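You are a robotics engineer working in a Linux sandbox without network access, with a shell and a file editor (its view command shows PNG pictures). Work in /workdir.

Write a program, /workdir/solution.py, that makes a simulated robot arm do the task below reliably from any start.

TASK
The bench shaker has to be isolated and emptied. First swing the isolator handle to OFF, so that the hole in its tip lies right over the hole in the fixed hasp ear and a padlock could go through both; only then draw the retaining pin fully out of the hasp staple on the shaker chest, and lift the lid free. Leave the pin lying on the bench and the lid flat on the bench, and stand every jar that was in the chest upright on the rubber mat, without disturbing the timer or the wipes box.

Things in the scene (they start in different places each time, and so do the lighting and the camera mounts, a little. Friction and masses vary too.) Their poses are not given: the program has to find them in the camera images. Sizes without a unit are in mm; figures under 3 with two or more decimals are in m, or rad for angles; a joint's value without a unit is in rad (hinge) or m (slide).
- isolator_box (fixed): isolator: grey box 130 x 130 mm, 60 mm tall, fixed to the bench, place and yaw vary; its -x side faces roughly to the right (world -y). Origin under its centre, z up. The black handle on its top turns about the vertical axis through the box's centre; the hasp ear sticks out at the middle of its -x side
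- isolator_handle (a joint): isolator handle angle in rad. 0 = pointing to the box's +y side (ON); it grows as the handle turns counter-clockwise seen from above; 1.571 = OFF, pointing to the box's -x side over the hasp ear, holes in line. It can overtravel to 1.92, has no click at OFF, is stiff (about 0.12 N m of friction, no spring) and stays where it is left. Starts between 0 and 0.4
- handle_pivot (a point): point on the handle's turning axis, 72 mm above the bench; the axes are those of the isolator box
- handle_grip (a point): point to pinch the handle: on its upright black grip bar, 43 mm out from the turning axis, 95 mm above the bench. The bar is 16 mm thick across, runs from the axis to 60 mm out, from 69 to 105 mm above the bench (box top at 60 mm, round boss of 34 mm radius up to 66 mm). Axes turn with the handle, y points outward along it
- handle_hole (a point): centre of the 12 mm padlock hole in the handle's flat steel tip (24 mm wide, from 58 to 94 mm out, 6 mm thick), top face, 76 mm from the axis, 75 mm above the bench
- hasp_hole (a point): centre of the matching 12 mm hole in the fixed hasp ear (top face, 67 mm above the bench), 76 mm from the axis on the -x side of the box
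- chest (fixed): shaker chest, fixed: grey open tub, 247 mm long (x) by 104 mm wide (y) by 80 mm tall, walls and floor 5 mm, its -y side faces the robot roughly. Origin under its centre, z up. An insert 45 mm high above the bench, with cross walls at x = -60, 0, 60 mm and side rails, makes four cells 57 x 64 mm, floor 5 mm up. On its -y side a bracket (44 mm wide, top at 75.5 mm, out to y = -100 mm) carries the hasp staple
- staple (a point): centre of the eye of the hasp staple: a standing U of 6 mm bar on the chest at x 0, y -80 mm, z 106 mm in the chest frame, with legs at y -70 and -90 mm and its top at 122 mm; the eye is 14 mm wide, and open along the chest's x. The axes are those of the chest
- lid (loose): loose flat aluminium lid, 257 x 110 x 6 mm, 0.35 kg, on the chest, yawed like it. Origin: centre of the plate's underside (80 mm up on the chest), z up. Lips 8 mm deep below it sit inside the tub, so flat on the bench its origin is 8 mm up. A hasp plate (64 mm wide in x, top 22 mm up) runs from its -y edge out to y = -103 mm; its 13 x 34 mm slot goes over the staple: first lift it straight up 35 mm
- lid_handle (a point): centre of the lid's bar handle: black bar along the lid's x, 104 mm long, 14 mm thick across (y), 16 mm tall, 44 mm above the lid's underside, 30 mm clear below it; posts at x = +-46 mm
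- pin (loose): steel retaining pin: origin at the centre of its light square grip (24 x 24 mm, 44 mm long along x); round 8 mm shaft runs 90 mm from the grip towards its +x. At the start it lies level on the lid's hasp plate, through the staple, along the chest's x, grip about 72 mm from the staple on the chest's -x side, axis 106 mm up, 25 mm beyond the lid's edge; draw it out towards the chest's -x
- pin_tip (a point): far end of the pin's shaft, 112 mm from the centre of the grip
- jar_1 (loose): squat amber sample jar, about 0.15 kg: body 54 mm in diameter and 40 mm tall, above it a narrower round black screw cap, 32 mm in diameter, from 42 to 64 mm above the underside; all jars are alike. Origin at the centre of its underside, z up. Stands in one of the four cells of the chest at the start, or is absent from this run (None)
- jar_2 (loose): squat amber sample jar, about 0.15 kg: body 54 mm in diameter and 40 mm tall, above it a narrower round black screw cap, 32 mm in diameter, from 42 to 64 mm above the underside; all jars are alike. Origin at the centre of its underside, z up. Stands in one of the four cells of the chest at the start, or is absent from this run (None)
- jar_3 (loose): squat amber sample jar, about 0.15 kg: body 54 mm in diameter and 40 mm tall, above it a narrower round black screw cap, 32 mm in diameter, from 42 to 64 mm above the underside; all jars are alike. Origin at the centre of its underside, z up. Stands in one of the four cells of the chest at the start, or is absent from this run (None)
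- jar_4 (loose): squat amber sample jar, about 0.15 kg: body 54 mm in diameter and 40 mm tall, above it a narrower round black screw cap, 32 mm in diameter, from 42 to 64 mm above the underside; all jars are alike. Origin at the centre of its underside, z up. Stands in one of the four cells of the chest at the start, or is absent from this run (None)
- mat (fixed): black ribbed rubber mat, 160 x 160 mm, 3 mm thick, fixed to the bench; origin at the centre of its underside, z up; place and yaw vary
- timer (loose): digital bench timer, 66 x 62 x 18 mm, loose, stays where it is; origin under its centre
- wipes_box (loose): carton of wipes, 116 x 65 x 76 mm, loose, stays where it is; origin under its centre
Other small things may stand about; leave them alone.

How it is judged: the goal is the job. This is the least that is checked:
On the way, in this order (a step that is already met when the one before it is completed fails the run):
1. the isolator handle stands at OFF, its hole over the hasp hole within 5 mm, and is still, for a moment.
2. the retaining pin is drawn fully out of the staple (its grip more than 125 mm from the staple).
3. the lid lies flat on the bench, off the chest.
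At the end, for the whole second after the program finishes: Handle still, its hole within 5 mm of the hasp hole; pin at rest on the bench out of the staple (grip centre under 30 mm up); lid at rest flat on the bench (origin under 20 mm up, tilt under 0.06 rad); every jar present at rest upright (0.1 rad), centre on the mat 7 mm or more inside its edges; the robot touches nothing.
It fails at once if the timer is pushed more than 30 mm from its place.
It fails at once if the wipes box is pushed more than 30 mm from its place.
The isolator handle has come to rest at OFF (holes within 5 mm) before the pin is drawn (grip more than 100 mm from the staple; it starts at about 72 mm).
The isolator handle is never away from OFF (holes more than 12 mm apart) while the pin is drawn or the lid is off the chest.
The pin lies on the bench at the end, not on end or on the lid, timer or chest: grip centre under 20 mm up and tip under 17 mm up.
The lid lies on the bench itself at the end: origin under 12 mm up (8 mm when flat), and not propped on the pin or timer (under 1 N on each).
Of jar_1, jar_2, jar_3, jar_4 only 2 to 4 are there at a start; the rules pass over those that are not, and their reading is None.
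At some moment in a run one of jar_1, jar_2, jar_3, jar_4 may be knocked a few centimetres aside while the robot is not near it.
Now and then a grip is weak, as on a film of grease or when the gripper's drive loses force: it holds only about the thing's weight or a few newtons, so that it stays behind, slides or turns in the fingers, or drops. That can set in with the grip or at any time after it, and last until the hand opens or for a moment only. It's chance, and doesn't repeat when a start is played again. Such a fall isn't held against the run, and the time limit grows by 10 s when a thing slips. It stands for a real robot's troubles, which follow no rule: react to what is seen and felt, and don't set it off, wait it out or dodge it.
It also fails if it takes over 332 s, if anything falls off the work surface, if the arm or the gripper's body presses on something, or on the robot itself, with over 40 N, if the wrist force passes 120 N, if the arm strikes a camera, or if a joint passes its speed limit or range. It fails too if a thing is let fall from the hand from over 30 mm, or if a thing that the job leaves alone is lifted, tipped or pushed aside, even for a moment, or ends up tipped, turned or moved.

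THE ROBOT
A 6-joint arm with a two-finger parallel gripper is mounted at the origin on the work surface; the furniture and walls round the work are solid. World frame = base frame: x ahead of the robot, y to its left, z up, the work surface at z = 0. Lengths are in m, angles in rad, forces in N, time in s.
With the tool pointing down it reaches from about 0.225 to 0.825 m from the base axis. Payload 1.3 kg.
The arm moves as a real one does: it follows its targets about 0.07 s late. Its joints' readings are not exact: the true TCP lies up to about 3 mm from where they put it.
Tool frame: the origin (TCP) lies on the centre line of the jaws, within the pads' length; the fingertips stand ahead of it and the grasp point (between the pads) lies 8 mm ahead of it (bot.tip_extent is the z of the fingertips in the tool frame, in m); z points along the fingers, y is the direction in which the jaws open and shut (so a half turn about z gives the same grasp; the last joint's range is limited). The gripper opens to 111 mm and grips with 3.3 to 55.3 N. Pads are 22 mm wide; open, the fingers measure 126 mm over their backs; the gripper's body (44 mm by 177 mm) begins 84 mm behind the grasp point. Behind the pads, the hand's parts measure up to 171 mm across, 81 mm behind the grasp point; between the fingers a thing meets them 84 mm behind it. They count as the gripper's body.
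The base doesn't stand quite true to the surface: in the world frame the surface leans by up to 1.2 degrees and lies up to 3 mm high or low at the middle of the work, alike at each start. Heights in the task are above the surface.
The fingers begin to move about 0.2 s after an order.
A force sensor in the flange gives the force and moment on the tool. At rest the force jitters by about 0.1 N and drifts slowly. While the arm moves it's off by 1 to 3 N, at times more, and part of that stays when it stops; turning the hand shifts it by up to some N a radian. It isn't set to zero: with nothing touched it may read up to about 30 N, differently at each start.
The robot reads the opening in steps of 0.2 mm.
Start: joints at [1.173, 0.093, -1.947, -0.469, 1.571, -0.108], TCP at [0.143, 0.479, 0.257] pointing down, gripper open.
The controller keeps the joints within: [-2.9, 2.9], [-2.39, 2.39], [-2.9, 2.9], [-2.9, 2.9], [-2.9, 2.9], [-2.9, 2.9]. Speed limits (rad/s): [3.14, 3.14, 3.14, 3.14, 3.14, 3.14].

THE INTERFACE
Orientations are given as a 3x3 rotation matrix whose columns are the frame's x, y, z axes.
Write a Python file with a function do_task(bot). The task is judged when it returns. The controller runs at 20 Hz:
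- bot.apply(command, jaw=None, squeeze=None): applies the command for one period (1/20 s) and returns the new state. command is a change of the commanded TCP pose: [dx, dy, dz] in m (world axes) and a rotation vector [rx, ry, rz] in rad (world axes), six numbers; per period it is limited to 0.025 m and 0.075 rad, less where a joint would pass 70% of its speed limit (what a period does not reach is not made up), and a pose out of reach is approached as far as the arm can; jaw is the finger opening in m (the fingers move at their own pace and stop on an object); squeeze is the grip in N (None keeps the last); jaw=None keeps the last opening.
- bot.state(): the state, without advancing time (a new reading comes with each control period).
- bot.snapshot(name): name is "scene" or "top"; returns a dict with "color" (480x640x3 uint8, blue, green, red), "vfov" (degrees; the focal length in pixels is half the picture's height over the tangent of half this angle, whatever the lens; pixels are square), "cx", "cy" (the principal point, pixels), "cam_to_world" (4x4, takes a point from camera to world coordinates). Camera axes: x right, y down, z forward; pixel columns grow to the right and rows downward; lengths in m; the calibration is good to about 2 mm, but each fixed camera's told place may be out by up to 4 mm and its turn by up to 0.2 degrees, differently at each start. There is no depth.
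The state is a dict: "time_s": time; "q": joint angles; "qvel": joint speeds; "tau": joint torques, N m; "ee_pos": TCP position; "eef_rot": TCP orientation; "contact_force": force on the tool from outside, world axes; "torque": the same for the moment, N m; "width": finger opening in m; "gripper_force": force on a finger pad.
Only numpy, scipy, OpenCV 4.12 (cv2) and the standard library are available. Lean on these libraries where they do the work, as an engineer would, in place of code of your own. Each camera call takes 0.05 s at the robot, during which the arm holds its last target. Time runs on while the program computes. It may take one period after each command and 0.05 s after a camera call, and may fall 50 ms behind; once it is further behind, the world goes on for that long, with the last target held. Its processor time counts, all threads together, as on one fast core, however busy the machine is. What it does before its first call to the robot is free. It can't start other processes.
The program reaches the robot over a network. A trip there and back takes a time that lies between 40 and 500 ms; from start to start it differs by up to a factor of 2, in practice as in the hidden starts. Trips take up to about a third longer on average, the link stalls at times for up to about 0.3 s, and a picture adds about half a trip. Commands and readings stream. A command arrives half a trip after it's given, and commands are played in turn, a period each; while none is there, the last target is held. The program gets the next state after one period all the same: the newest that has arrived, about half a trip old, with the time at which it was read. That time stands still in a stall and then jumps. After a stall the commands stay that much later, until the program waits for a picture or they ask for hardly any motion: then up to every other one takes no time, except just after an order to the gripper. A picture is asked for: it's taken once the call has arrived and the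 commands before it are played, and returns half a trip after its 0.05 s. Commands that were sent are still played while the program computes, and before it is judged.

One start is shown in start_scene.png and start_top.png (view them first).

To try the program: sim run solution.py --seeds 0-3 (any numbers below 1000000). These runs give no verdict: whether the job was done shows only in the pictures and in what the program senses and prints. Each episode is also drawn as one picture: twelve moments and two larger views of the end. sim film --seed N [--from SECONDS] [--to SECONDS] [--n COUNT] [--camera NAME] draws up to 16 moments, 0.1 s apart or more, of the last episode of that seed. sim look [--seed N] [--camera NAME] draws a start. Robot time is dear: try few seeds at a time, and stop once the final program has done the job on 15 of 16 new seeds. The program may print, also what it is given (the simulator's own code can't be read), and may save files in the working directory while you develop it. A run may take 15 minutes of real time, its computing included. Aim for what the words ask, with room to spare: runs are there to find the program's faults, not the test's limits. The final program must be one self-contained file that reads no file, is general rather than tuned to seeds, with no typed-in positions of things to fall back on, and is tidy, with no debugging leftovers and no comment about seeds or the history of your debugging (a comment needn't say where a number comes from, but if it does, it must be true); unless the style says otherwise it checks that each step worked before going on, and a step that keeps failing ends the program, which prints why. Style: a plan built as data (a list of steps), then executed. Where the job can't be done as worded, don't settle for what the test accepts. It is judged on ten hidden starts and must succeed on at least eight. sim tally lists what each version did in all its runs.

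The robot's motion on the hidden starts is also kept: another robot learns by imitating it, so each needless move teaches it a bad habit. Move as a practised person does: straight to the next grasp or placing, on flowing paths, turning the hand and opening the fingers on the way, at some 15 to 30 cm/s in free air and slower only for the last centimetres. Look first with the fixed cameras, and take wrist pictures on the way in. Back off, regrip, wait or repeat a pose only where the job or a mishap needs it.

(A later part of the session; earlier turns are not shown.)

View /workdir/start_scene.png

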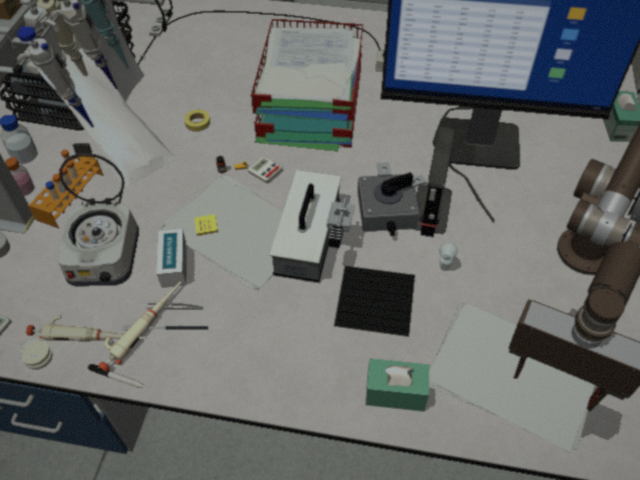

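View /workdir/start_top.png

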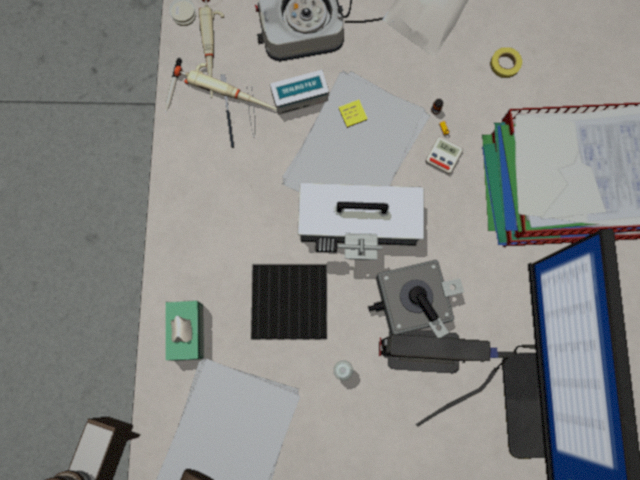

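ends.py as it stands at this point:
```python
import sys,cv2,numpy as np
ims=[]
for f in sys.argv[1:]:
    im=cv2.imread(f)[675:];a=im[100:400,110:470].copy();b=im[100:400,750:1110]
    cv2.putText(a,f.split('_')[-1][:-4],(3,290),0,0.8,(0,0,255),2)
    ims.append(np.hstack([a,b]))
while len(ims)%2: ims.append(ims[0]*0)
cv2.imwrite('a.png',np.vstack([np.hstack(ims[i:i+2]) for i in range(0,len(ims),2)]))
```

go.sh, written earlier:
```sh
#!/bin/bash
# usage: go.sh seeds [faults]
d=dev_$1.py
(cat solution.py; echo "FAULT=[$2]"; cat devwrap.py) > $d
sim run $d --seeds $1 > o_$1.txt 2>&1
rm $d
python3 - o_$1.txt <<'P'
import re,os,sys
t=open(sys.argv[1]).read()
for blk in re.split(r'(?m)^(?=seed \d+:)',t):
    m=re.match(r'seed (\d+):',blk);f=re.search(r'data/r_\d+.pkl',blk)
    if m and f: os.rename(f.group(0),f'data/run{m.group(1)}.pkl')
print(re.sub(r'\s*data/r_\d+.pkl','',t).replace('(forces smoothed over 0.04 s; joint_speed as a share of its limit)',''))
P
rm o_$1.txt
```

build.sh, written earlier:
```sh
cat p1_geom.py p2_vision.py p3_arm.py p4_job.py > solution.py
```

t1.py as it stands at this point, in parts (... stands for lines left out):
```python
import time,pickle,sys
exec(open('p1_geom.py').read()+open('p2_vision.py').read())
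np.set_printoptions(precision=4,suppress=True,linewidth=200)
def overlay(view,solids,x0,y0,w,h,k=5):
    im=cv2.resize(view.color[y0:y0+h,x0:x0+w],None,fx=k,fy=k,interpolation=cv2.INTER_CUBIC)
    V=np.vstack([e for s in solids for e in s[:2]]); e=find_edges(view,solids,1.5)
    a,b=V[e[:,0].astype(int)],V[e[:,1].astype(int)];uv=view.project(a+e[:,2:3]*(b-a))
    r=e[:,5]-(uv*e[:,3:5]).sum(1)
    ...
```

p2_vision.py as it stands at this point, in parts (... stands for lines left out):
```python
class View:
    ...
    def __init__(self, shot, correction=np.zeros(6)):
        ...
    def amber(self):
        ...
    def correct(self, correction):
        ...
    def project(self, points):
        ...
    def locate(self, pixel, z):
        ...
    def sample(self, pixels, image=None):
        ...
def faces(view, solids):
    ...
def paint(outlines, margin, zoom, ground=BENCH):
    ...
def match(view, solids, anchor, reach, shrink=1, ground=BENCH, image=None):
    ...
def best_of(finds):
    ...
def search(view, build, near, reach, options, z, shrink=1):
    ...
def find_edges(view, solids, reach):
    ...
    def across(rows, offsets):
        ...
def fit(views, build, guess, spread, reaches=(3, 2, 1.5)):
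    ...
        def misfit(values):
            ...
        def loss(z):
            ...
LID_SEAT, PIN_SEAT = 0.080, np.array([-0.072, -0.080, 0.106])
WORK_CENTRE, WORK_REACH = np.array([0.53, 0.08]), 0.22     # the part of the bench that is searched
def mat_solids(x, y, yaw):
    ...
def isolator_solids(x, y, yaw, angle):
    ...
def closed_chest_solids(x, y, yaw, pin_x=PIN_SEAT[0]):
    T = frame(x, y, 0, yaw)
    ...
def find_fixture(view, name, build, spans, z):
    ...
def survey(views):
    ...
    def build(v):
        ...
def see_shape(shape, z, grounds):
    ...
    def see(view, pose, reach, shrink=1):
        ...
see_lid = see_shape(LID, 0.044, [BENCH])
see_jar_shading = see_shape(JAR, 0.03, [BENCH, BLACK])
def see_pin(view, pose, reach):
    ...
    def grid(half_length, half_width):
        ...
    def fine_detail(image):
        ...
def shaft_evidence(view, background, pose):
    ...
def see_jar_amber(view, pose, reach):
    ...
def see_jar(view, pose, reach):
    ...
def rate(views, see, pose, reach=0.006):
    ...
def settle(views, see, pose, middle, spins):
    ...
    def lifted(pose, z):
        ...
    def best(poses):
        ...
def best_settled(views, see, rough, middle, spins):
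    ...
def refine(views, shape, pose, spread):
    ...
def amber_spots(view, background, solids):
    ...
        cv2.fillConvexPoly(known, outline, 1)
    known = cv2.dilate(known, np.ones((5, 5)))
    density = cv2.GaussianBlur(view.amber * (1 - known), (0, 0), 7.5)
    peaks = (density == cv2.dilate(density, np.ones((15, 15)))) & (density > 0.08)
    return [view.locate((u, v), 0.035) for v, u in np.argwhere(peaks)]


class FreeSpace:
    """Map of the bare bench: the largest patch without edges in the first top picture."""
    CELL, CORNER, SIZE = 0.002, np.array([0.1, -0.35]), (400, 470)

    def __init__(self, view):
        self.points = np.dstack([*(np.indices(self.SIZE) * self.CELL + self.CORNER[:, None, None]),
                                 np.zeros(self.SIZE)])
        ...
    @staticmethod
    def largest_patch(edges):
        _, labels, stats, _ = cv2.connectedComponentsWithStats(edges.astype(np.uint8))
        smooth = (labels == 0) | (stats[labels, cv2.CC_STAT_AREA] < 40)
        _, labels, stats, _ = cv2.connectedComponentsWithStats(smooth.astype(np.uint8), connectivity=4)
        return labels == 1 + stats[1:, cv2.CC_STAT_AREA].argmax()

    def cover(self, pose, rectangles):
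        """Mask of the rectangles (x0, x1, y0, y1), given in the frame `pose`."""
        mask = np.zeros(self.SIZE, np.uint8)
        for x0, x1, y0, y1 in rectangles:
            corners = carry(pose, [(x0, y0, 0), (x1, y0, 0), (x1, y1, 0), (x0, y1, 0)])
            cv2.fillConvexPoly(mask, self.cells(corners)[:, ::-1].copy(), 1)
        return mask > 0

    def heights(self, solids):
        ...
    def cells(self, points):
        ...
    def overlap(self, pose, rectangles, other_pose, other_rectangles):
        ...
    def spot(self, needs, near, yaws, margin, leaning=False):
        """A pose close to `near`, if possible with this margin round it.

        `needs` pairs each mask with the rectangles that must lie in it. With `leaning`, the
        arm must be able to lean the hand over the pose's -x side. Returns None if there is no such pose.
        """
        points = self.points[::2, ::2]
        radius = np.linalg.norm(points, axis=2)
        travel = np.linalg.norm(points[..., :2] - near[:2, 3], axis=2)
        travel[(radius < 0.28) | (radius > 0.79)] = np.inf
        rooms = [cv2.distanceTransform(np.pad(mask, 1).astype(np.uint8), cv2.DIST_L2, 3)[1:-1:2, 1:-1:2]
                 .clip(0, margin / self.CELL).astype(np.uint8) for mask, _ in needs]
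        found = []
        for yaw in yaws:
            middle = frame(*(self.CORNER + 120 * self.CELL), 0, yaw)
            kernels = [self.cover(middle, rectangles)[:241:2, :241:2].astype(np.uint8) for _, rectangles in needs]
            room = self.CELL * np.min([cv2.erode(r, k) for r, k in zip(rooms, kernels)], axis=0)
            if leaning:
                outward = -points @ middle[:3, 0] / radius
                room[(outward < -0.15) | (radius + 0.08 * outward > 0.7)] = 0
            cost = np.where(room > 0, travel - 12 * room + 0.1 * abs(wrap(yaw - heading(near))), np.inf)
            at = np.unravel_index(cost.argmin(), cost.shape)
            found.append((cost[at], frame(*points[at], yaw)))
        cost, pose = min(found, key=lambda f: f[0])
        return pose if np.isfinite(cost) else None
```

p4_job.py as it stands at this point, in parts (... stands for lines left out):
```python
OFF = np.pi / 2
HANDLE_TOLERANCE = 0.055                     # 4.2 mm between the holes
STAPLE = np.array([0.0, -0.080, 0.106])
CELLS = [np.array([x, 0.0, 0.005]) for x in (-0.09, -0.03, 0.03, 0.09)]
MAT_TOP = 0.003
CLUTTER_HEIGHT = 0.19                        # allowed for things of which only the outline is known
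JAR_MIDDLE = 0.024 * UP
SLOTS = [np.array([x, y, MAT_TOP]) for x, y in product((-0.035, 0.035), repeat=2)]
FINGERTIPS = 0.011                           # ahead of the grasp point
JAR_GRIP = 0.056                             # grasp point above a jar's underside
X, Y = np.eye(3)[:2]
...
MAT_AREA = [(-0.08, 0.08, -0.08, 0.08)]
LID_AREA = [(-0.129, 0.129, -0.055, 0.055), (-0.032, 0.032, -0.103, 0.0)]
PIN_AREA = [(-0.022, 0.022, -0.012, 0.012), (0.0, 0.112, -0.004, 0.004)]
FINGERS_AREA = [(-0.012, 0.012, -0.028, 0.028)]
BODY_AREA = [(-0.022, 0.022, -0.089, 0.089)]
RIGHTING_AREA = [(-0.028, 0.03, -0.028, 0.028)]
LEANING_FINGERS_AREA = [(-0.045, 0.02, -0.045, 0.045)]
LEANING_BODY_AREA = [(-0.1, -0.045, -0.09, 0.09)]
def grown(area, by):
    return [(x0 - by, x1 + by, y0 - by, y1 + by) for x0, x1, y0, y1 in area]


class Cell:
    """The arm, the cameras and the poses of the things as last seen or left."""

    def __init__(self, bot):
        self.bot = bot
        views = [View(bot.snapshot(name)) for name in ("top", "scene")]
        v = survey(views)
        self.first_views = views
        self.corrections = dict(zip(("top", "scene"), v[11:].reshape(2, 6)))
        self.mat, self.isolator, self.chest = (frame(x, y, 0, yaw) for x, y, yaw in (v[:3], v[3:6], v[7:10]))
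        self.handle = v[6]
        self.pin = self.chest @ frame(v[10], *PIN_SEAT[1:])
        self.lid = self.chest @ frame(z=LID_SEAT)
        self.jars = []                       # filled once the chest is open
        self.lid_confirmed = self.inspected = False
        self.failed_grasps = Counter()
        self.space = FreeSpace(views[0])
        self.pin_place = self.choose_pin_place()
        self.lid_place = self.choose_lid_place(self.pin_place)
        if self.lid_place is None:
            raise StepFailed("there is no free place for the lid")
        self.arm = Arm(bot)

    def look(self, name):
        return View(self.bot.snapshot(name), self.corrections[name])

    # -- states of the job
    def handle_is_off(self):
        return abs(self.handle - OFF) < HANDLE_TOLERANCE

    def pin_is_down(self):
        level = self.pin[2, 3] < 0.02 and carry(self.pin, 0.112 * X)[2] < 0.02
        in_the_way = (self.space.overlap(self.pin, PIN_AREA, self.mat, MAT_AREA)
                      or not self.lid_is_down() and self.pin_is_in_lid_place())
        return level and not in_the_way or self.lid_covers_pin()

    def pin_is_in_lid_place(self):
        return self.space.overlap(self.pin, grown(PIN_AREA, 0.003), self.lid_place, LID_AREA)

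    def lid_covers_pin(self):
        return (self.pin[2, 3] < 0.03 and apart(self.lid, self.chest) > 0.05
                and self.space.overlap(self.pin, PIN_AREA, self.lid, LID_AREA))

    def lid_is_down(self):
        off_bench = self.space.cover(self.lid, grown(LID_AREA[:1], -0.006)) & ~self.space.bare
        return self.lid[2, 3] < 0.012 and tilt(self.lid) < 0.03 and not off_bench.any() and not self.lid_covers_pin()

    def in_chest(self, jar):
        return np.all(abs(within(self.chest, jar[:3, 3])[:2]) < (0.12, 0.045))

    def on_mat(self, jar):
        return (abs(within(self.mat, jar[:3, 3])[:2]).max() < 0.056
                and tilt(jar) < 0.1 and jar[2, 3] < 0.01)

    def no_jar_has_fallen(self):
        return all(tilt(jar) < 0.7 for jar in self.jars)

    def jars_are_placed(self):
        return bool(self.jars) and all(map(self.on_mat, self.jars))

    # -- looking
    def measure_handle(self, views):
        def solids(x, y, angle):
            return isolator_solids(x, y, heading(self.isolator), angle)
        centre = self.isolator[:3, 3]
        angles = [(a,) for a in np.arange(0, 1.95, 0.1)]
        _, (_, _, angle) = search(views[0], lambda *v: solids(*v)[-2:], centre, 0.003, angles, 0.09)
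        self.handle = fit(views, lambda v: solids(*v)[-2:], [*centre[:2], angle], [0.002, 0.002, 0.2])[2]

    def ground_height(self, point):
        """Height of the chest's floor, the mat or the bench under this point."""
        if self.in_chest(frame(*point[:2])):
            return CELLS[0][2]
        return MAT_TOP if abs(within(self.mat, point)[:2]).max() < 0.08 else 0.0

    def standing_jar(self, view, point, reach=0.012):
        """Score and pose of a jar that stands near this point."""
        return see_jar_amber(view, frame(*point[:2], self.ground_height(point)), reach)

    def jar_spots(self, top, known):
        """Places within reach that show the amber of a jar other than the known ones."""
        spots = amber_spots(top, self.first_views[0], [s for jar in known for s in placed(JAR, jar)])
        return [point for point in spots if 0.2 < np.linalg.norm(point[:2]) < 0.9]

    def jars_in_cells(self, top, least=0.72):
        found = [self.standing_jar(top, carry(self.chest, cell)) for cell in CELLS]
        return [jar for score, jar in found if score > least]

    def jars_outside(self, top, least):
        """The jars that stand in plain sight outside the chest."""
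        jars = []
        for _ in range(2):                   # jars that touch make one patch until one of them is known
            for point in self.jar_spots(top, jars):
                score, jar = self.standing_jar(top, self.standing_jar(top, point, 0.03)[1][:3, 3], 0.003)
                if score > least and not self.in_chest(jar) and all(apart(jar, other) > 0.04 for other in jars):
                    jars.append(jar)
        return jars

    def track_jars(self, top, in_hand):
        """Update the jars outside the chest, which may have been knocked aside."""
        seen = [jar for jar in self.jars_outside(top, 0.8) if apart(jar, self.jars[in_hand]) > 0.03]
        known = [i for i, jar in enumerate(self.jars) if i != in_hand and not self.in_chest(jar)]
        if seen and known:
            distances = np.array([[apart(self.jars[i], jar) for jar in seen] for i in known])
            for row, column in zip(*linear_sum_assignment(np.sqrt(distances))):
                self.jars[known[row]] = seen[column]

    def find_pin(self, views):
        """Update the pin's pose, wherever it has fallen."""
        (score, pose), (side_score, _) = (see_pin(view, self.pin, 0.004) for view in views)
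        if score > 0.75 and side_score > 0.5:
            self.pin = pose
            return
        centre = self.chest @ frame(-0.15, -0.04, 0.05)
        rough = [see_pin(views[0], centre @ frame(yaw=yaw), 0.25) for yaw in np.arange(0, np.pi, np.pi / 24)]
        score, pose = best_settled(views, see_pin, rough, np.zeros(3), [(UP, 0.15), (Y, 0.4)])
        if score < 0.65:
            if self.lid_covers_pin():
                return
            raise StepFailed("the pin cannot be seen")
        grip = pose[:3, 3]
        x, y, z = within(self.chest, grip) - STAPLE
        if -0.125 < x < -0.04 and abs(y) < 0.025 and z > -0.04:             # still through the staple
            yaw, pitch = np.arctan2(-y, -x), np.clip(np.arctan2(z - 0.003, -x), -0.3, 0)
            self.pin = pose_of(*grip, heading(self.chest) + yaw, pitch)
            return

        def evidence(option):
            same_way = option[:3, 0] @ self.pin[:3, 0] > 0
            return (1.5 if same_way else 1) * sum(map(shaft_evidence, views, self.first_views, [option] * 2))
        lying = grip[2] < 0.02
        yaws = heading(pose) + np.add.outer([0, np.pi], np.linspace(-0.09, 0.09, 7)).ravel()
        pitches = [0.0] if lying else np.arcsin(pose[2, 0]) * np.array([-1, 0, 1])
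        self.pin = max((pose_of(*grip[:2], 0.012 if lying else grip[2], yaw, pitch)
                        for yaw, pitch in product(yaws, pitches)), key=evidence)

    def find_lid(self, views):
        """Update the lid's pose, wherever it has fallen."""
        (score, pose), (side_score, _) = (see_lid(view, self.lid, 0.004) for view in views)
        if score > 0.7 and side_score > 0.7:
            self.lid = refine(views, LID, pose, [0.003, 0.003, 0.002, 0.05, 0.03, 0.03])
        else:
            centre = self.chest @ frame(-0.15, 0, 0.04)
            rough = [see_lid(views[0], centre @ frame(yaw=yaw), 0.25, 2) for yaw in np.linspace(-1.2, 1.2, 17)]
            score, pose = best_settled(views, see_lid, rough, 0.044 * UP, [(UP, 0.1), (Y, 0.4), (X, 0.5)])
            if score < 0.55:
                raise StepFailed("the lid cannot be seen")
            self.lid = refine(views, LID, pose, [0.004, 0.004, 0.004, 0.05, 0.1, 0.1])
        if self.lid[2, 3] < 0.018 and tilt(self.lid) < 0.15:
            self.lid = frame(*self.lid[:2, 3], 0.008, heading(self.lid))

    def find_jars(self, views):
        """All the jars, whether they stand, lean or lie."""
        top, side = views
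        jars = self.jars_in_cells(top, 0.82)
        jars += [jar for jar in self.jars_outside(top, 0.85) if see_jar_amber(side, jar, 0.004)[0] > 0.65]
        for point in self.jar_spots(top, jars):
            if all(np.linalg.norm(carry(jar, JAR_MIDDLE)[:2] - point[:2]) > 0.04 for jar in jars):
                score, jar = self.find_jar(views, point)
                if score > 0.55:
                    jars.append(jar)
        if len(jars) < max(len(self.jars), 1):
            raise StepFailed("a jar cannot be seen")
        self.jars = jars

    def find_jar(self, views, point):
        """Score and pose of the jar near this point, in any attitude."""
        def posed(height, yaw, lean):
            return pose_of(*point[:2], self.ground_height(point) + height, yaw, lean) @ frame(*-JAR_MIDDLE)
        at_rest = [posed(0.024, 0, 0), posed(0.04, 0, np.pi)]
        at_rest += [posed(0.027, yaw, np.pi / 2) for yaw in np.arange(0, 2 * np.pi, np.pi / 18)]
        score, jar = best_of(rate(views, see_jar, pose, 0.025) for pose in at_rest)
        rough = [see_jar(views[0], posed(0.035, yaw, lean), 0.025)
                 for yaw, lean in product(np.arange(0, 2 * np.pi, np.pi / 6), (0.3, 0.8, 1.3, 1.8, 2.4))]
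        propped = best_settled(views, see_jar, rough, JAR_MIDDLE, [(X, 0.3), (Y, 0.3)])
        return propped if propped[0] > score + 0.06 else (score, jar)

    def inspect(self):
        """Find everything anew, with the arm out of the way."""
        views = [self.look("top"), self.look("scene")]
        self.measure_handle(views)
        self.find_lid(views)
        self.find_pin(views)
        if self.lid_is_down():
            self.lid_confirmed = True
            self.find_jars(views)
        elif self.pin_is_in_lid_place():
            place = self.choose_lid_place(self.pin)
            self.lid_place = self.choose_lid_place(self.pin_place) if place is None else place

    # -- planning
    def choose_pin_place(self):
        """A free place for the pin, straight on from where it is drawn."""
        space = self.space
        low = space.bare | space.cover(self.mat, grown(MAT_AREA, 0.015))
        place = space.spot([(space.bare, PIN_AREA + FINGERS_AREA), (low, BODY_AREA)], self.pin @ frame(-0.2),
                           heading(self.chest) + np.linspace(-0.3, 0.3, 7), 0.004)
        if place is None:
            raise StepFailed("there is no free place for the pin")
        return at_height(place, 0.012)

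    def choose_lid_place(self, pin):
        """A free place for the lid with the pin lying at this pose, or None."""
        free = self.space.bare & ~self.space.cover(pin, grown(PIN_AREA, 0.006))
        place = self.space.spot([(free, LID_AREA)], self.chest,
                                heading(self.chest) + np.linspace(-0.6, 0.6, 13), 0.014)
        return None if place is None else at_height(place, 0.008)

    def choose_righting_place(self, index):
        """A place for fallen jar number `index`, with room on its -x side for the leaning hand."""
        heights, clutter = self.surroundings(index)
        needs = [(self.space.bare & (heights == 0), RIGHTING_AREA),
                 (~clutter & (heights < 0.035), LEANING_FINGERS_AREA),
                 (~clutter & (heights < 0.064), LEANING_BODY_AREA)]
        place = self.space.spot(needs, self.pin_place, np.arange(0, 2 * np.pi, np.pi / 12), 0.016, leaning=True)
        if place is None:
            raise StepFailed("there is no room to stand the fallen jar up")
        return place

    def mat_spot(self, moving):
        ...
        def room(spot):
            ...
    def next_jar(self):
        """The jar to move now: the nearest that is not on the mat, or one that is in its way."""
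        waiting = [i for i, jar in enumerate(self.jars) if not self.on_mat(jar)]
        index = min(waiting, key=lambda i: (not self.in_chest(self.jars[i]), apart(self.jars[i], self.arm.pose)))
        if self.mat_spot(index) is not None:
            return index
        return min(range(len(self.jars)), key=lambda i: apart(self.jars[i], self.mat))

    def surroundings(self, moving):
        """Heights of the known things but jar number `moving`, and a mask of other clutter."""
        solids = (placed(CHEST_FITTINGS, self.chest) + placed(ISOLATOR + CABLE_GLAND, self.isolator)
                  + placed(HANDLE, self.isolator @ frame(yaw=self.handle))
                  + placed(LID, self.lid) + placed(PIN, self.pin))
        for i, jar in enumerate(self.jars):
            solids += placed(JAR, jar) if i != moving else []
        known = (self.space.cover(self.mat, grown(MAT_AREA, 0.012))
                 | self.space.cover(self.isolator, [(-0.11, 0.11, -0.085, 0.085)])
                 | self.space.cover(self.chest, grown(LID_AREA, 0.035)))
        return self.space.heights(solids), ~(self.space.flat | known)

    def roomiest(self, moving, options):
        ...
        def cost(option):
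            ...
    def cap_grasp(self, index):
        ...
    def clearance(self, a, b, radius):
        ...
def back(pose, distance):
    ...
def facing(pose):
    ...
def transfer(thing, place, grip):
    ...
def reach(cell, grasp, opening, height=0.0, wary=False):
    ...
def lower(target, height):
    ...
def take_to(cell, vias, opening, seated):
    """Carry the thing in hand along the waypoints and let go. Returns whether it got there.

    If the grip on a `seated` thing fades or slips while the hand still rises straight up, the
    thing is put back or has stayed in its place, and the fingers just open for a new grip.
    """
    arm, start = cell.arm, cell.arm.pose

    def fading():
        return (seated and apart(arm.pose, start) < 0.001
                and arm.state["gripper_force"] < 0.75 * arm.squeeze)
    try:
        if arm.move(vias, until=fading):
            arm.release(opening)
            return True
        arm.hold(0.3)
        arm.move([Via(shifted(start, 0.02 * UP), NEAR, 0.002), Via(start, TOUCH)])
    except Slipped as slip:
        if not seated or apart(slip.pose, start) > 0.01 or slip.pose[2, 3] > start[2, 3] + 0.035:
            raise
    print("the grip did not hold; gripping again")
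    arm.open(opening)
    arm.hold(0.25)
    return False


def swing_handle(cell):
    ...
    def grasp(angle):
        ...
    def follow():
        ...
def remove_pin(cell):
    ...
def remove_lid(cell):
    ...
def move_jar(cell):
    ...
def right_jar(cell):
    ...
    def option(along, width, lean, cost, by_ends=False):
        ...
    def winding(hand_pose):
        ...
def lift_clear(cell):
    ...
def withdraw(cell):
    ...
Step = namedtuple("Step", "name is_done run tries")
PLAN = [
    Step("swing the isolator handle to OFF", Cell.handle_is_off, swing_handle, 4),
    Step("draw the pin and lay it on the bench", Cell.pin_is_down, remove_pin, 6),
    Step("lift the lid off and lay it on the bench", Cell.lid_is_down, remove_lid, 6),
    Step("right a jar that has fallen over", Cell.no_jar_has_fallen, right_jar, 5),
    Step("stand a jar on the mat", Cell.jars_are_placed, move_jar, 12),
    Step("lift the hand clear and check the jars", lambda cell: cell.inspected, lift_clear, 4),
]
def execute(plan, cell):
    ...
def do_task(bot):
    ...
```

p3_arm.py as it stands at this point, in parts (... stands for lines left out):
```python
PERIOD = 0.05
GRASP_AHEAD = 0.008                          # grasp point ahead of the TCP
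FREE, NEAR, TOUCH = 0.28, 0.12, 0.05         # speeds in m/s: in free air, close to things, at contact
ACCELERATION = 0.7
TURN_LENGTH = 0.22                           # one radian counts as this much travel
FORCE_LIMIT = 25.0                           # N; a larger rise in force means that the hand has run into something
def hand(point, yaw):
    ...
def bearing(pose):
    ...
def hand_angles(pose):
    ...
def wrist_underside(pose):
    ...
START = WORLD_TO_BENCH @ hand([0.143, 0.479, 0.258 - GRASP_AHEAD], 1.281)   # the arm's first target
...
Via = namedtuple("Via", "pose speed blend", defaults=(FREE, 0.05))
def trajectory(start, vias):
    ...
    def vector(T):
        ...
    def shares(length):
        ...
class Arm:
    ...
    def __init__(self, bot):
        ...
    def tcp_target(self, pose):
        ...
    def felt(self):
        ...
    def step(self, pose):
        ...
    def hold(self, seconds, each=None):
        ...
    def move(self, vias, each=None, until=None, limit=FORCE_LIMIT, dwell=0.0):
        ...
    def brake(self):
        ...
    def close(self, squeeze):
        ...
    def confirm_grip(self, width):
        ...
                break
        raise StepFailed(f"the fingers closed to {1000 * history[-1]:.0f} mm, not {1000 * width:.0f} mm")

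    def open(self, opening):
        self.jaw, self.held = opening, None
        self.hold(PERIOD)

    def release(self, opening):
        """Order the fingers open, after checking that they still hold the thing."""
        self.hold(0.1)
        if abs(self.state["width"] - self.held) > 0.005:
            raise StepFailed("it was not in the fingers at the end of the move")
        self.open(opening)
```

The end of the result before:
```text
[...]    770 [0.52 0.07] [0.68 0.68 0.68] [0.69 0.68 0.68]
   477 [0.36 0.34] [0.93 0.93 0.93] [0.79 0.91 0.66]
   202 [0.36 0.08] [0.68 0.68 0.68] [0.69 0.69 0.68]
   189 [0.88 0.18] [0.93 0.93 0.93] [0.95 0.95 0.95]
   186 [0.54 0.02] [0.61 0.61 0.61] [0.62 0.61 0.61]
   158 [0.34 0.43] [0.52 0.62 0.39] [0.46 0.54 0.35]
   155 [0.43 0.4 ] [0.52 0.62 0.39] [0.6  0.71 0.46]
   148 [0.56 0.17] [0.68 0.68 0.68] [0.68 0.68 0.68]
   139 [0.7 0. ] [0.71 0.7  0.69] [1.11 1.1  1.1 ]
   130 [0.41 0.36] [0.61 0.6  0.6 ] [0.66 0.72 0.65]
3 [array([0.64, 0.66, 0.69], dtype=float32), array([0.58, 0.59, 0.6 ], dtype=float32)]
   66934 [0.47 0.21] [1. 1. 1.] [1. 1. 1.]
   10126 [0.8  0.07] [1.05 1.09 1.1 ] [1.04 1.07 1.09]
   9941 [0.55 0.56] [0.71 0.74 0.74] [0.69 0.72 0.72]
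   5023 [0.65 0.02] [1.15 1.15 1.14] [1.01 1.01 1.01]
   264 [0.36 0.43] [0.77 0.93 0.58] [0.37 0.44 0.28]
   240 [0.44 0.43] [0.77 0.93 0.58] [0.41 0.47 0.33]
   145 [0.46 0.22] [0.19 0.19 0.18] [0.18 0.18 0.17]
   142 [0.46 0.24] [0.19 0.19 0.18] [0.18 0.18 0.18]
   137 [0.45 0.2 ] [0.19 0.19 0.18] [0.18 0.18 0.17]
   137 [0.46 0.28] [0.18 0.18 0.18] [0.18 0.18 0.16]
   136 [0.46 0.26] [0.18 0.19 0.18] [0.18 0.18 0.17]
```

```bash
cd /workdir && python3 - <<'E'
def rep(a,b):
    global s
    assert s.count(a)==1,a
    s=s.replace(a,b)
s=open('p2_vision.py').read()
a=s.index('class FreeSpace:');b=s.index('    def cover(self, pose, rectangles):')
s=s[:a]+'''class FreeSpace:
    """Map of the bare bench: the largest patch without edges in the top picture, and the shadows on it."""
    CELL, CORNER, SIZE = 0.002, np.array([0.1, -0.35]), (400, 470)

    def __init__(self, views, fixtures):
        self.points = np.dstack([*(np.indices(self.SIZE) * self.CELL + self.CORNER[:, None, None]),
                                 np.zeros(self.SIZE)])
        images = [view.sample(view.project(self.points), view.color).astype(np.float32) / 255 for view in views]
        lab = cv2.GaussianBlur(cv2.cvtColor(images[0], cv2.COLOR_BGR2Lab), (0, 0), 1.5)
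        slope = np.sqrt((cv2.Sobel(lab, -1, 1, 0) ** 2 + cv2.Sobel(lab, -1, 0, 1) ** 2).sum(2)) / 8
        built_on = widened(self.heights(fixtures) > 0, 4)
        self.bare = self.with_shadows(self.patches(slope > 0.5), np.dstack(images)) & ~built_on
        self.flat = self.patches(slope > 2.0)[0] | self.bare     # takes in sheets of paper too

    @staticmethod
    def patches(edges):
        """Masks of the sizeable patches between the edges, largest first."""
        _, labels, stats, _ = cv2.connectedComponentsWithStats(edges.astype(np.uint8))
        smooth = (labels == 0) | (stats[labels, cv2.CC_STAT_AREA] < 40)
        _, labels, stats, _ = cv2.connectedComponentsWithStats(smooth.astype(np.uint8), connectivity=4)
        areas = stats[1:, cv2.CC_STAT_AREA]
        return [labels == 1 + i for i in np.argsort(-areas) if areas[i] > 100]

    @staticmethod
    def with_shadows(patches, colours):
        """Join to the first patch those inside its hull that are darker alike in all colours of both cameras."""
        bench = patches[0]
        lit = np.median(colours[bench], axis=0)
        hull = cv2.convexHull(cv2.findNonZero(bench.astype(np.uint8)))
        inside = cv2.fillConvexPoly(np.zeros(bench.shape, np.uint8), hull, 1) > 0
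        for patch in patches[1:]:
            ratios = np.median(colours[patch], axis=0) / lit
            if 0.45 < ratios.mean() < 1.02 and np.ptp(ratios[:3]) < 0.016 and np.ptp(ratios) < 0.04:
                seam = widened(patch, 8) & widened(bench, 8) & ~widened(~widened(patch | bench, 8), 8)
                bench = bench | (patch | seam) & inside
        return bench

'''+s[b:]
rep('''class FreeSpace:''','''def widened(mask, cells):
    return cv2.dilate(mask.astype(np.uint8), np.ones((2 * cells + 1,) * 2)) > 0


class FreeSpace:''')
rep('''        """A pose close to `near`, if possible with this margin round it.

        `needs` pairs each mask with the rectangles that must lie in it. With `leaning`, the
        arm must be able to lean the hand over the pose's -x side. Returns None if there is no such pose.
''','''        """Cost and pose of a place close to `near`, if possible with this margin round it.

        `needs` pairs each mask with the rectangles that must lie in it. With `leaning`, the arm
        must be able to lean the hand over the pose's -x side. The cost is infinite if nothing fits.
''')
rep('''        cost, pose = min(found, key=lambda f: f[0])
        return pose if np.isfinite(cost) else None''','''        return min(found, key=lambda f: f[0])''')
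open('p2_vision.py','w').write(s)

s=open('p4_job.py').read()
rep('''        self.space = FreeSpace(views[0])
        self.pin_place = self.choose_pin_place()
        self.lid_place = self.choose_lid_place(self.pin_place)
        if self.lid_place is None:
            raise StepFailed("there is no free place for the lid")
''','''        self.space = FreeSpace(views, placed(MAT, self.mat) + self.fixtures())
        self.pin_place, self.lid_place = self.choose_places()
''')
rep('''            place = self.choose_lid_place(self.pin)
            self.lid_place = self.choose_lid_place(self.pin_place) if place is None else place
''','''            cost, place = self.place_for_lid(self.pin)
            self.lid_place = place if np.isfinite(cost) else self.place_for_lid(self.pin_place)[1]
''')
a=s.index('    def choose_pin_place(self):');b=s.index('    def choose_righting_place')
s=s[:a]+'''    def place_for_pin(self, lid):
        """Cost and pose of a place for the pin, near where it is drawn and clear of the lid at this pose."""
        free = self.space.bare & ~self.space.cover(lid, grown(LID_AREA, 0.01))
        low = self.space.flat | self.space.cover(self.mat, grown(MAT_AREA, 0.015))
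        cost, place = self.space.spot([(free, PIN_AREA), (self.space.bare, FINGERS_AREA), (low, BODY_AREA)],
                                      self.pin @ frame(-0.2), heading(self.chest) + np.linspace(-0.3, 0.3, 7), 0.004)
        return cost, at_height(place, 0.012)

    def place_for_lid(self, pin):
        """Cost and pose of a place for the lid, clear of the pin at this pose."""
        free = self.space.bare & ~self.space.cover(pin, grown(PIN_AREA, 0.006))
        cost, place = self.space.spot([(free, LID_AREA)], self.chest,
                                      heading(self.chest) + np.linspace(-0.6, 0.6, 13), 0.014)
        return cost, at_height(place, 0.008)

    def choose_places(self):
        """Places for the pin and the lid; the one that gives the better pair has first pick."""
        pin_first = self.place_for_pin(self.lid)
        lid_first = self.place_for_lid(self.pin)
        pairs = [(pin_first, self.place_for_lid(pin_first[1])), (self.place_for_pin(lid_first[1]), lid_first)]
        (pin_cost, pin), (lid_cost, lid) = min(pairs, key=lambda pair: pair[0][0] + pair[1][0])
        if not np.isfinite(pin_cost + lid_cost):
            raise StepFailed("there are no free places for the pin and the lid")
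        return pin, lid

'''+s[b:]
rep('''        place = self.space.spot(needs, self.pin_place, np.arange(0, 2 * np.pi, np.pi / 12), 0.016, leaning=True)
        if place is None:
''','''        cost, place = self.space.spot(needs, self.pin_place, np.arange(0, 2 * np.pi, np.pi / 12), 0.016, leaning=True)
        if not np.isfinite(cost):
''')
rep('''    def surroundings(self, moving):
        """Heights of the known things but jar number `moving`, and a mask of other clutter."""
        solids = (placed(CHEST_FITTINGS, self.chest) + placed(ISOLATOR + CABLE_GLAND, self.isolator)
                  + placed(HANDLE, self.isolator @ frame(yaw=self.handle))
                  + placed(LID, self.lid) + placed(PIN, self.pin))
''','''    def fixtures(self):
        return (placed(CHEST_FITTINGS, self.chest) + placed(ISOLATOR + CABLE_GLAND, self.isolator)
                + placed(HANDLE, self.isolator @ frame(yaw=self.handle)))

    def surroundings(self, moving):
        """Heights of the known things but jar number `moving`, and a mask of other clutter."""
        solids = self.fixtures() + placed(LID, self.lid) + placed(PIN, self.pin)
''')
rep('''    arm.open(opening)
    arm.hold(0.25)
    return False''','''    arm.open(opening)
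    arm.confirm_open()
    return False''')
open('p4_job.py','w').write(s)
s=open('p3_arm.py').read()
rep('''    def release(self, opening):''','''    def confirm_open(self):
        """Wait until the fingers have all but reached the opening that was ordered."""
        for _ in range(30):
            if self.state["width"] > self.jaw - 0.015:
                return
            self.step(self.pose)
        raise StepFailed("the fingers did not open")

    def release(self, opening):''')
open('p3_arm.py','w').write(s)
E
sh build.sh; OMP_NUM_THREADS=1 python3 t5.py | cut -c1-80
```

View /workdir/a.png

```text
0 0.67 [0.688 0.378] -1.59 room 10 [0.588 0.31 ] -1.69 0.23 [0.92, 0.85, 0.83, 0
1 0.58 [0.652 0.382] -1.59 room 10 [0.564 0.31 ] -1.49 0.1 [0.92, 0.84, 0.78, 0.
2 0.57 [0.696 0.362] -1.97 room 8 [0.58  0.318] -1.67 0.23 [0.95, 0.84, 0.79, 0.
3 0.57 [0.668 0.374] -1.55 room 11 [0.584 0.298] -1.55 0.32 [0.92, 0.84, 0.81, 0
4 0.62 [0.692 0.378] -1.67 room 4 [0.588 0.322] -1.67 0.31 [0.93, 0.89, 0.83, 0.
5 0.57 [0.7   0.362] -2.02 room 11 [0.576 0.338] -1.62 0.19 [0.92, 0.87, 0.81, 0
6 0.56 [0.696 0.358] -2.00 room 11 [0.572 0.314] -1.6 0.12 [0.94, 0.83, 0.78, 0.
7 0.61 [0.7   0.366] -2.04 room 13 [0.576 0.338] -1.64 0.11 [0.95, 0.88, 0.81, 0
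8 0.61 [0.688 0.374] -1.50 room 10 [0.556 0.35 ] -1.5 0.29 [0.95, 0.86, 0.81, 0.
9 0.64 [0.66  0.374] -1.51 room 8 [0.58  0.294] -1.51 0.16 [0.95, 0.86, 0.76, 0.
10 0.62 [0.68  0.378] -1.66 room 7 [0.588 0.31 ] -1.66 0.34 [0.96, 0.87, 0.82, 0
11 0.65 [0.684 0.374] -1.68 room 6 [0.58  0.318] -1.68 0.08 [0.92, 0.85, 0.75, 0
12 0.63 [0.696 0.366] -2.05 room 13 [0.572 0.342] -1.65 0.18 [0.93, 0.85, 0.81, 
13 0.62 [0.7   0.362] -2.03 room 13 [0.576 0.334] -1.63 0.19 [0.97, 0.85, 0.81, 
14 0.62 [0.7   0.362] -2.08 room 15 [0.56  0.338] -1.48 0.08 [0.93, 0.82, 0.81, 
15 0.63 [0.636 0.362] -1.68 room 13 [0.524 0.466] -1.68 0.19 [0.93, 0.85, 0.78, 
20 0.64 [0.696 0.358] -2.07 room 12 [0.564 0.326] -1.57 0.21 [0.95, 0.85, 0.81, 
21 0.64 [0.692 0.366] -1.87 room 4 [0.592 0.326] -1.67 0.0 [0.93, 0.88, 0.75, 0.
22 0.65 [0.672 0.354] -1.94 room 16 [0.548 0.314] -1.54 0.26 [0.95, 0.8, 0.84, 0
23 0.64 [0.704 0.35 ] -2.07 room 5 [0.584 0.326] -1.67 0.28 [0.92, 0.88, 0.79, 0
24 0.63 [0.68  0.358] -1.97 room 15 [0.552 0.322] -1.57 0.08 [0.97, 0.85, 0.79, 
25 0.66 [0.656 0.374] -1.60 room 11 [0.564 0.298] -1.6 0.02 [0.92, 0.86, 0.71, 0
26 0.64 [0.688 0.362] -2.02 room 18 [0.556 0.322] -1.52 0.12 [0.96, 0.8, 0.84, 0
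27 0.65 [0.692 0.362] -2.00 room 15 [0.556 0.338] -1.5 0.39 [0.93, 0.77, 0.78, 0
28 0.65 [0.644 0.362] -1.68 room 13 [0.548 0.466] -1.98 0.39 [0.97, 0.91, 0.76, 
29 0.65 [0.688 0.346] -2.03 room 15 [0.56  0.322] -1.63 0.07 [0.95, 0.83, 0.84, 
30 0.66 [0.684 0.378] -1.55 room 10 [0.552 0.338] -1.55 0.32 [0.94, 0.83, 0.77, 
31 0.64 [0.668 0.378] -1.58 room 8 [0.584 0.294] -1.58 0.1 [0.96, 0.87, 0.72, 0.
32 0.66 [0.696 0.37 ] -2.01 room 13 [0.568 0.326] -1.61 0.32 [0.97, 0.87, 0.83, 
33 0.66 [0.688 0.366] -2.03 room 11 [0.568 0.342] -1.63 0.27 [0.95, 0.84, 0.82, 
34 0.64 [0.672 0.374] -1.54 room 11 [0.54 0.33] -1.44 -0.0 [0.94, 0.88, 0.78, 0.
35 0.62 [0.692 0.374] -1.47 room 10 [0.564 0.326] -1.47 0.12 [0.93, 0.86, 0.8, 0
36 0.61 [0.668 0.378] -1.60 room 8 [0.584 0.314] -1.6 0.09 [0.93, 0.86, 0.79, 0.
37 0.64 [0.696 0.354] -2.02 room 12 [0.564 0.338] -1.52 0.34 [0.95, 0.85, 0.83, 
38 0.65 [0.66  0.378] -1.54 room 10 [0.58 0.31] -1.54 0.21 [0.92, 0.79, 0.8, 0.8
39 0.63 [0.7   0.362] -2.02 room 10 [0.576 0.322] -1.62 0.36 [0.94, 0.86, 0.84, 
40 0.59 [0.636 0.35 ] -1.68 room 13 [0.532 0.462] -1.78 0.25 [0.92, 0.86, 0.78, 
41 0.59 [0.684 0.374] -1.49 room 11 [0.552 0.338] -1.49 0.12 [0.91, 0.86, 0.79, 
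42 0.58 [0.692 0.35 ] -2.03 room 15 [0.556 0.326] -1.53 0.18 [0.97, 0.81, 0.76, 
43 0.58 [0.656 0.378] -1.49 room 10 [0.58 0.29] -1.49 0.16 [0.91, 0.79, 0.82, 0.
44 0.58 [0.7   0.366] -1.96 room 9 [0.572 0.338] -1.46 0.36 [0.94, 0.81, 0.75, 0
45 0.59 [0.688 0.342] -2.04 room 15 [0.556 0.318] -1.54 -0.01 [0.95, 0.8, 0.74, 
46 0.6 [0.652 0.374] -1.54 room 10 [0.572 0.29 ] -1.54 0.18 [0.95, 0.83, 0.82, 0
47 0.6 [0.648 0.35 ] -1.66 room 15 [0.544 0.438] -1.96 0.37 [0.94, 0.9, 0.83, 0.
48 0.59 [0.696 0.358] -2.02 room 16 [0.56  0.326] -1.52 0.25 [0.94, 0.78, 0.76, 
49 0.6 [0.696 0.358] -2.04 room 15 [0.564 0.334] -1.54 0.28 [0.91, 0.86, 0.81, 0
50 0.62 [0.68  0.354] -1.96 room 15 [0.544 0.33 ] -1.46 0.35 [0.93, 0.78, 0.8, 0
51 0.63 [0.664 0.378] -1.64 room 8 [0.576 0.31 ] -1.64 0.22 [0.9, 0.84, 0.82, 0.
52 0.64 [0.7   0.366] -1.99 room 5 [0.588 0.326] -1.69 0.38 [0.93, 0.88, 0.83, 0
53 0.59 [0.692 0.374] -1.47 room 11 [0.556 0.346] -1.47 0.25 [0.95, 0.86, 0.8, 0
54 0.61 [0.692 0.358] -2.02 room 17 [0.564 0.33 ] -1.62 0.12 [0.92, 0.85, 0.79, 
55 0.62 [0.7   0.366] -2.04 room 12 [0.576 0.342] -1.64 0.34 [0.94, 0.87, 0.76, 
56 0.6 [0.668 0.374] -1.52 room 11 [0.584 0.29 ] -1.52 0.22 [0.9, 0.82, 0.77, 0.
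57 0.62 [0.684 0.362] -1.91 room 13 [0.568 0.318] -1.61 0.14 [0.94, 0.85, 0.85, 
58 0.62 [0.7   0.366] -2.04 room 8 [0.572 0.338] -1.64 0.09 [0.94, 0.88, 0.81, 0
59 0.61 [0.7   0.358] -2.10 room 16 [0.564 0.342] -1.6 0.08 [0.91, 0.85, 0.84, 0
106 0.62 [0.656 0.366] -1.30 room 11 [0.584 0.262] -1.7 0.01 [0.9, 0.81, 0.79, 0
```

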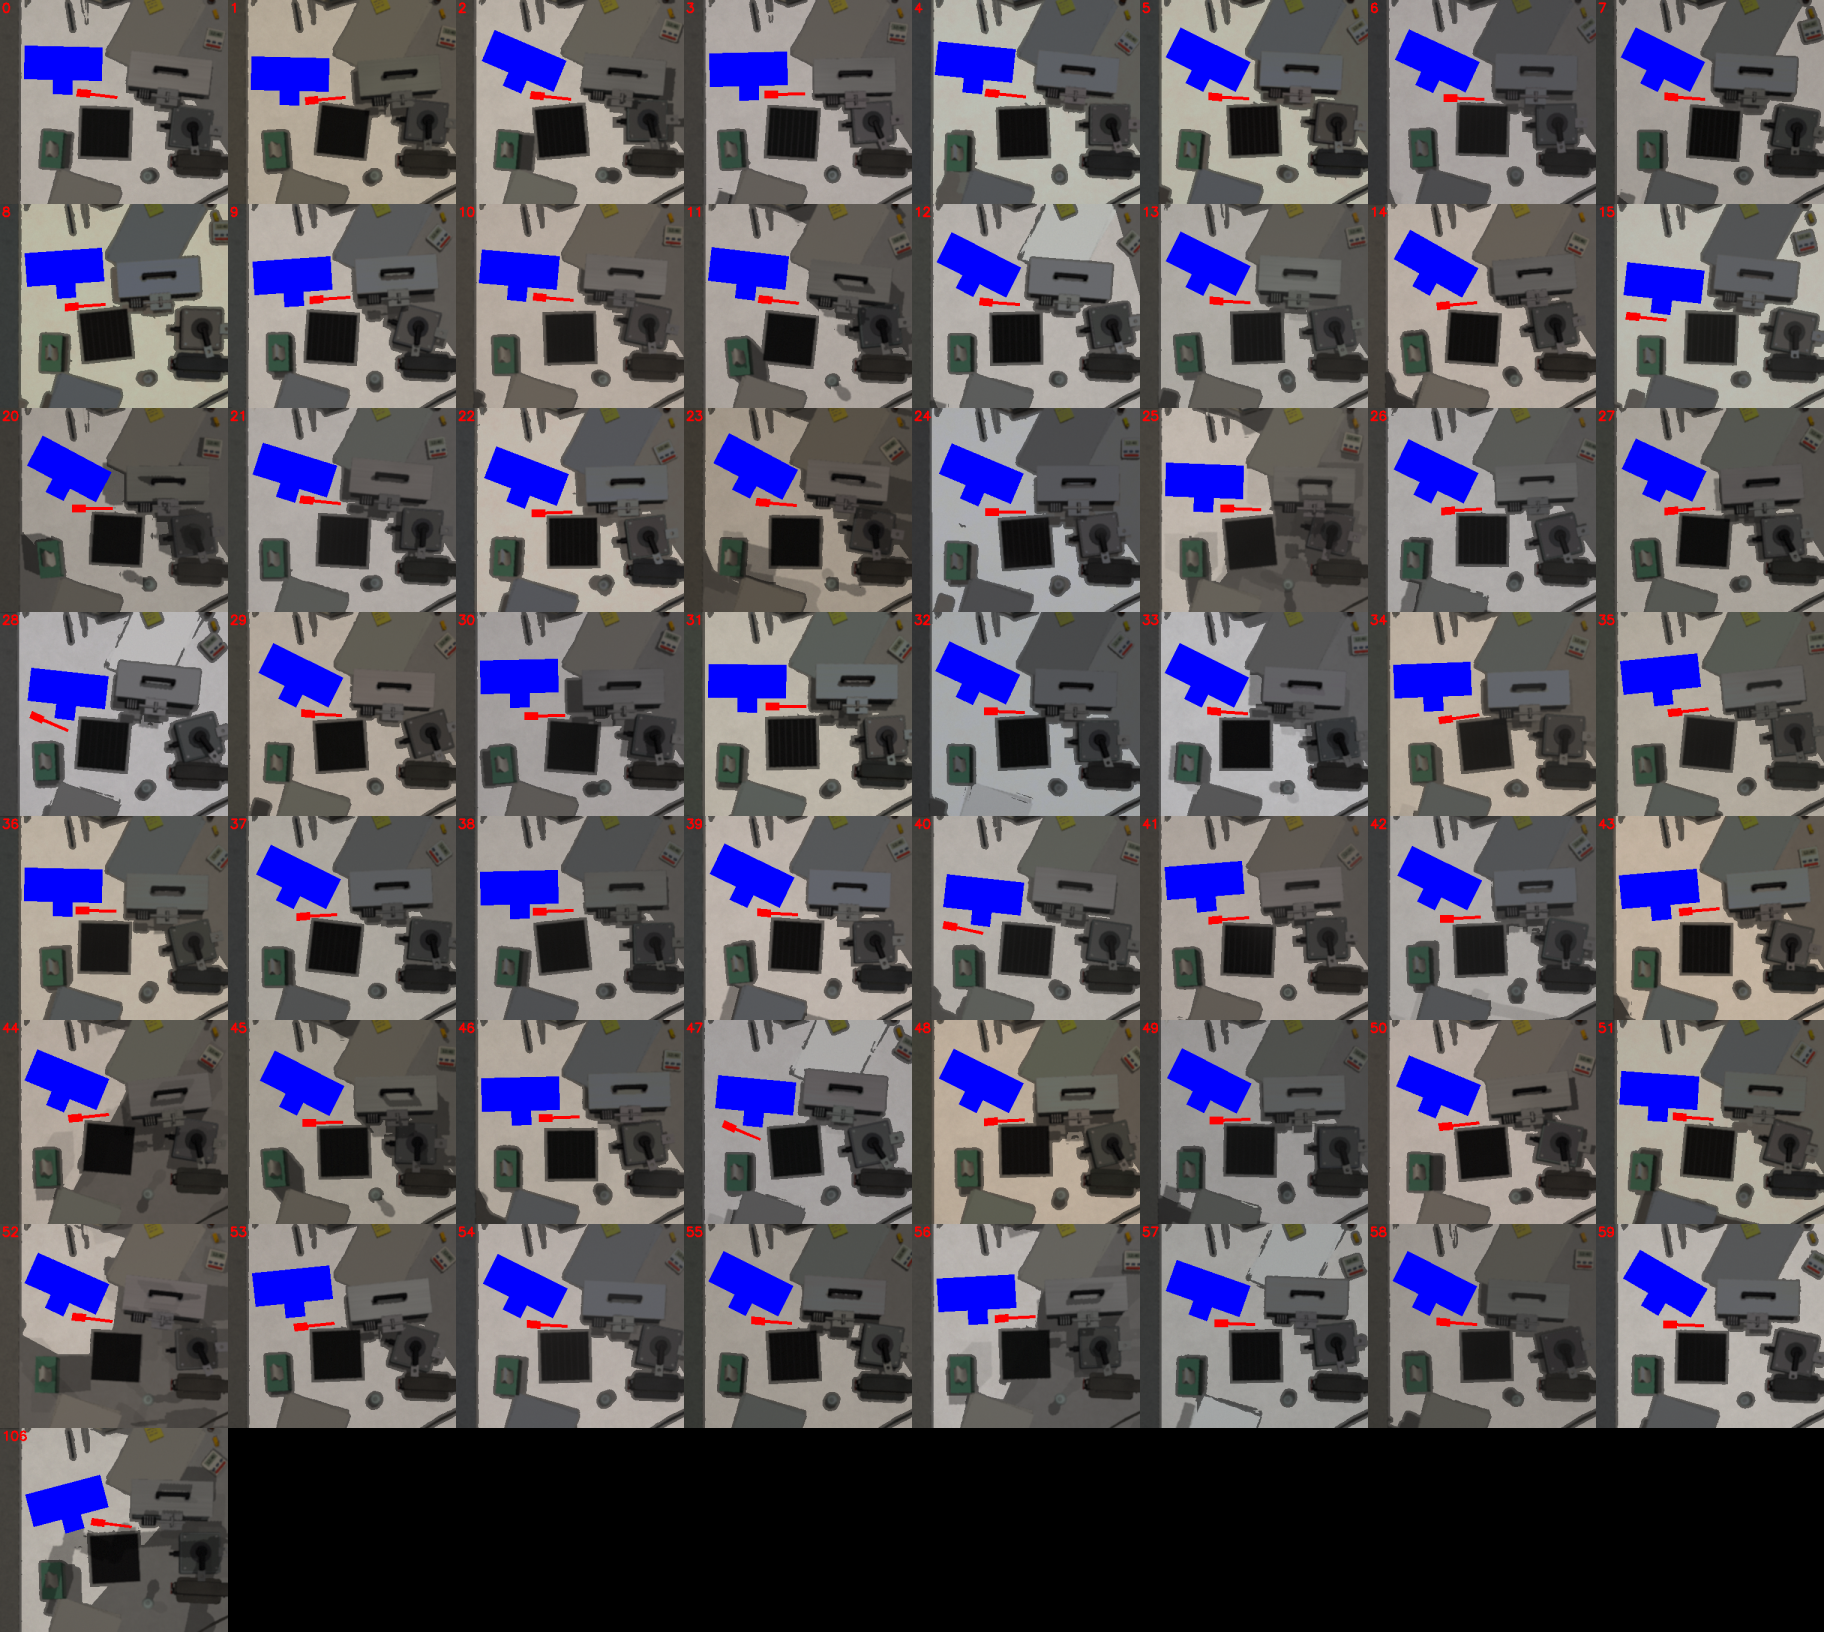

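```bash
cd /workdir && python3 - <<'E'
s=open('p4_job.py').read()
a=s.index('    def choose_places(self):');b=s.index('    def choose_righting_place')
s=s[:a]+'''    def choose_places(self):
        """Places for the pin and the lid. The pin has first pick, unless that leaves the lid no room."""
        pin_cost, pin = self.place_for_pin(self.lid)
        lid_cost, lid = self.place_for_lid(pin)
        if not np.isfinite(lid_cost):
            lid_cost, lid = self.place_for_lid(self.pin)
            pin_cost, pin = self.place_for_pin(lid)
        if not np.isfinite(pin_cost + lid_cost):
            raise StepFailed("there are no free places for the pin and the lid")
        return pin, lid

'''+s[b:]
open('p4_job.py','w').write(s)
E
sh build.sh; export OMP_NUM_THREADS=1; python3 t5.py | awk '/FAIL/||/room [0-6] /{print substr($0,1,70)}'; (./go.sh 28 > a10.txt &  ./go.sh 106 > a11.txt & wait); cat a10.txt a11.txt;  python3 ends.py $(cat a10.txt a11.txt | grep -o '/workdir/pics/.*png')
```

View /workdir/a.png

```text
4 0.49 [0.692 0.378] -1.67 room 4 [0.588 0.322] -1.67 0.31 [0.93, 0.89
11 0.49 [0.684 0.374] -1.68 room 6 [0.58  0.318] -1.68 0.08 [0.92, 0.8
21 0.53 [0.692 0.366] -1.87 room 4 [0.592 0.326] -1.67 0.0 [0.93, 0.88
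23 0.51 [0.704 0.35 ] -2.07 room 5 [0.584 0.326] -1.67 0.28 [0.92, 0.8
40 0.55 [0.7   0.366] -1.98 room 5 [0.588 0.33 ] -1.68 0.25 [0.92, 0.8
52 0.49 [0.7   0.366] -1.99 room 5 [0.588 0.326] -1.69 0.38 [0.93, 0.8
seed 28: ran (44.9 s, 0.72 s of it while the program computed)
  peaks : {'wrist_N': 8.77, 'joint_speed': 0.35}
  printed:
      1.3-7.3 swing_handle off [-0.1 -0.9]
      handle +0.014 1
      7.3-12.5 remove_pin off [-0.1 -0.9]
      12.5-18.6 remove_lid off [-0.1 -0.9]
      18.6-24.0 move_jar off [-0.1 -0.9]
      24.0-29.6 move_jar off [-0.1 -0.9]
      29.6-35.7 move_jar off [-0.1 -0.9]
      35.7-42.0 move_jar off [-0.1 -0.9]
      42.0-43.1 lift_clear off [-0.1 -0.9]
    done
seed 28 drawn, picture: /workdir/pics/film_96_28.png
1 run

seed 106: ran (32.97 s, 0.58 s of it while the program computed)
  peaks : {'wrist_N': 12.45, 'joint_speed': 0.44}
  printed:
      1.1-7.8 swing_handle off [-1.5  4.6]
      handle +0.019 1
      7.8-12.2 remove_pin off [-1.5  4.6]
      12.2-17.9 remove_lid off [-1.5  4.6]
      17.9-23.8 move_jar off [-1.5  4.6]
      23.8-30.1 move_jar off [-1.5  4.6]
      30.1-31.3 lift_clear off [-1.5  4.6]
    done
seed 106 drawn, picture: /workdir/pics/film_95_106.png
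1 run
```

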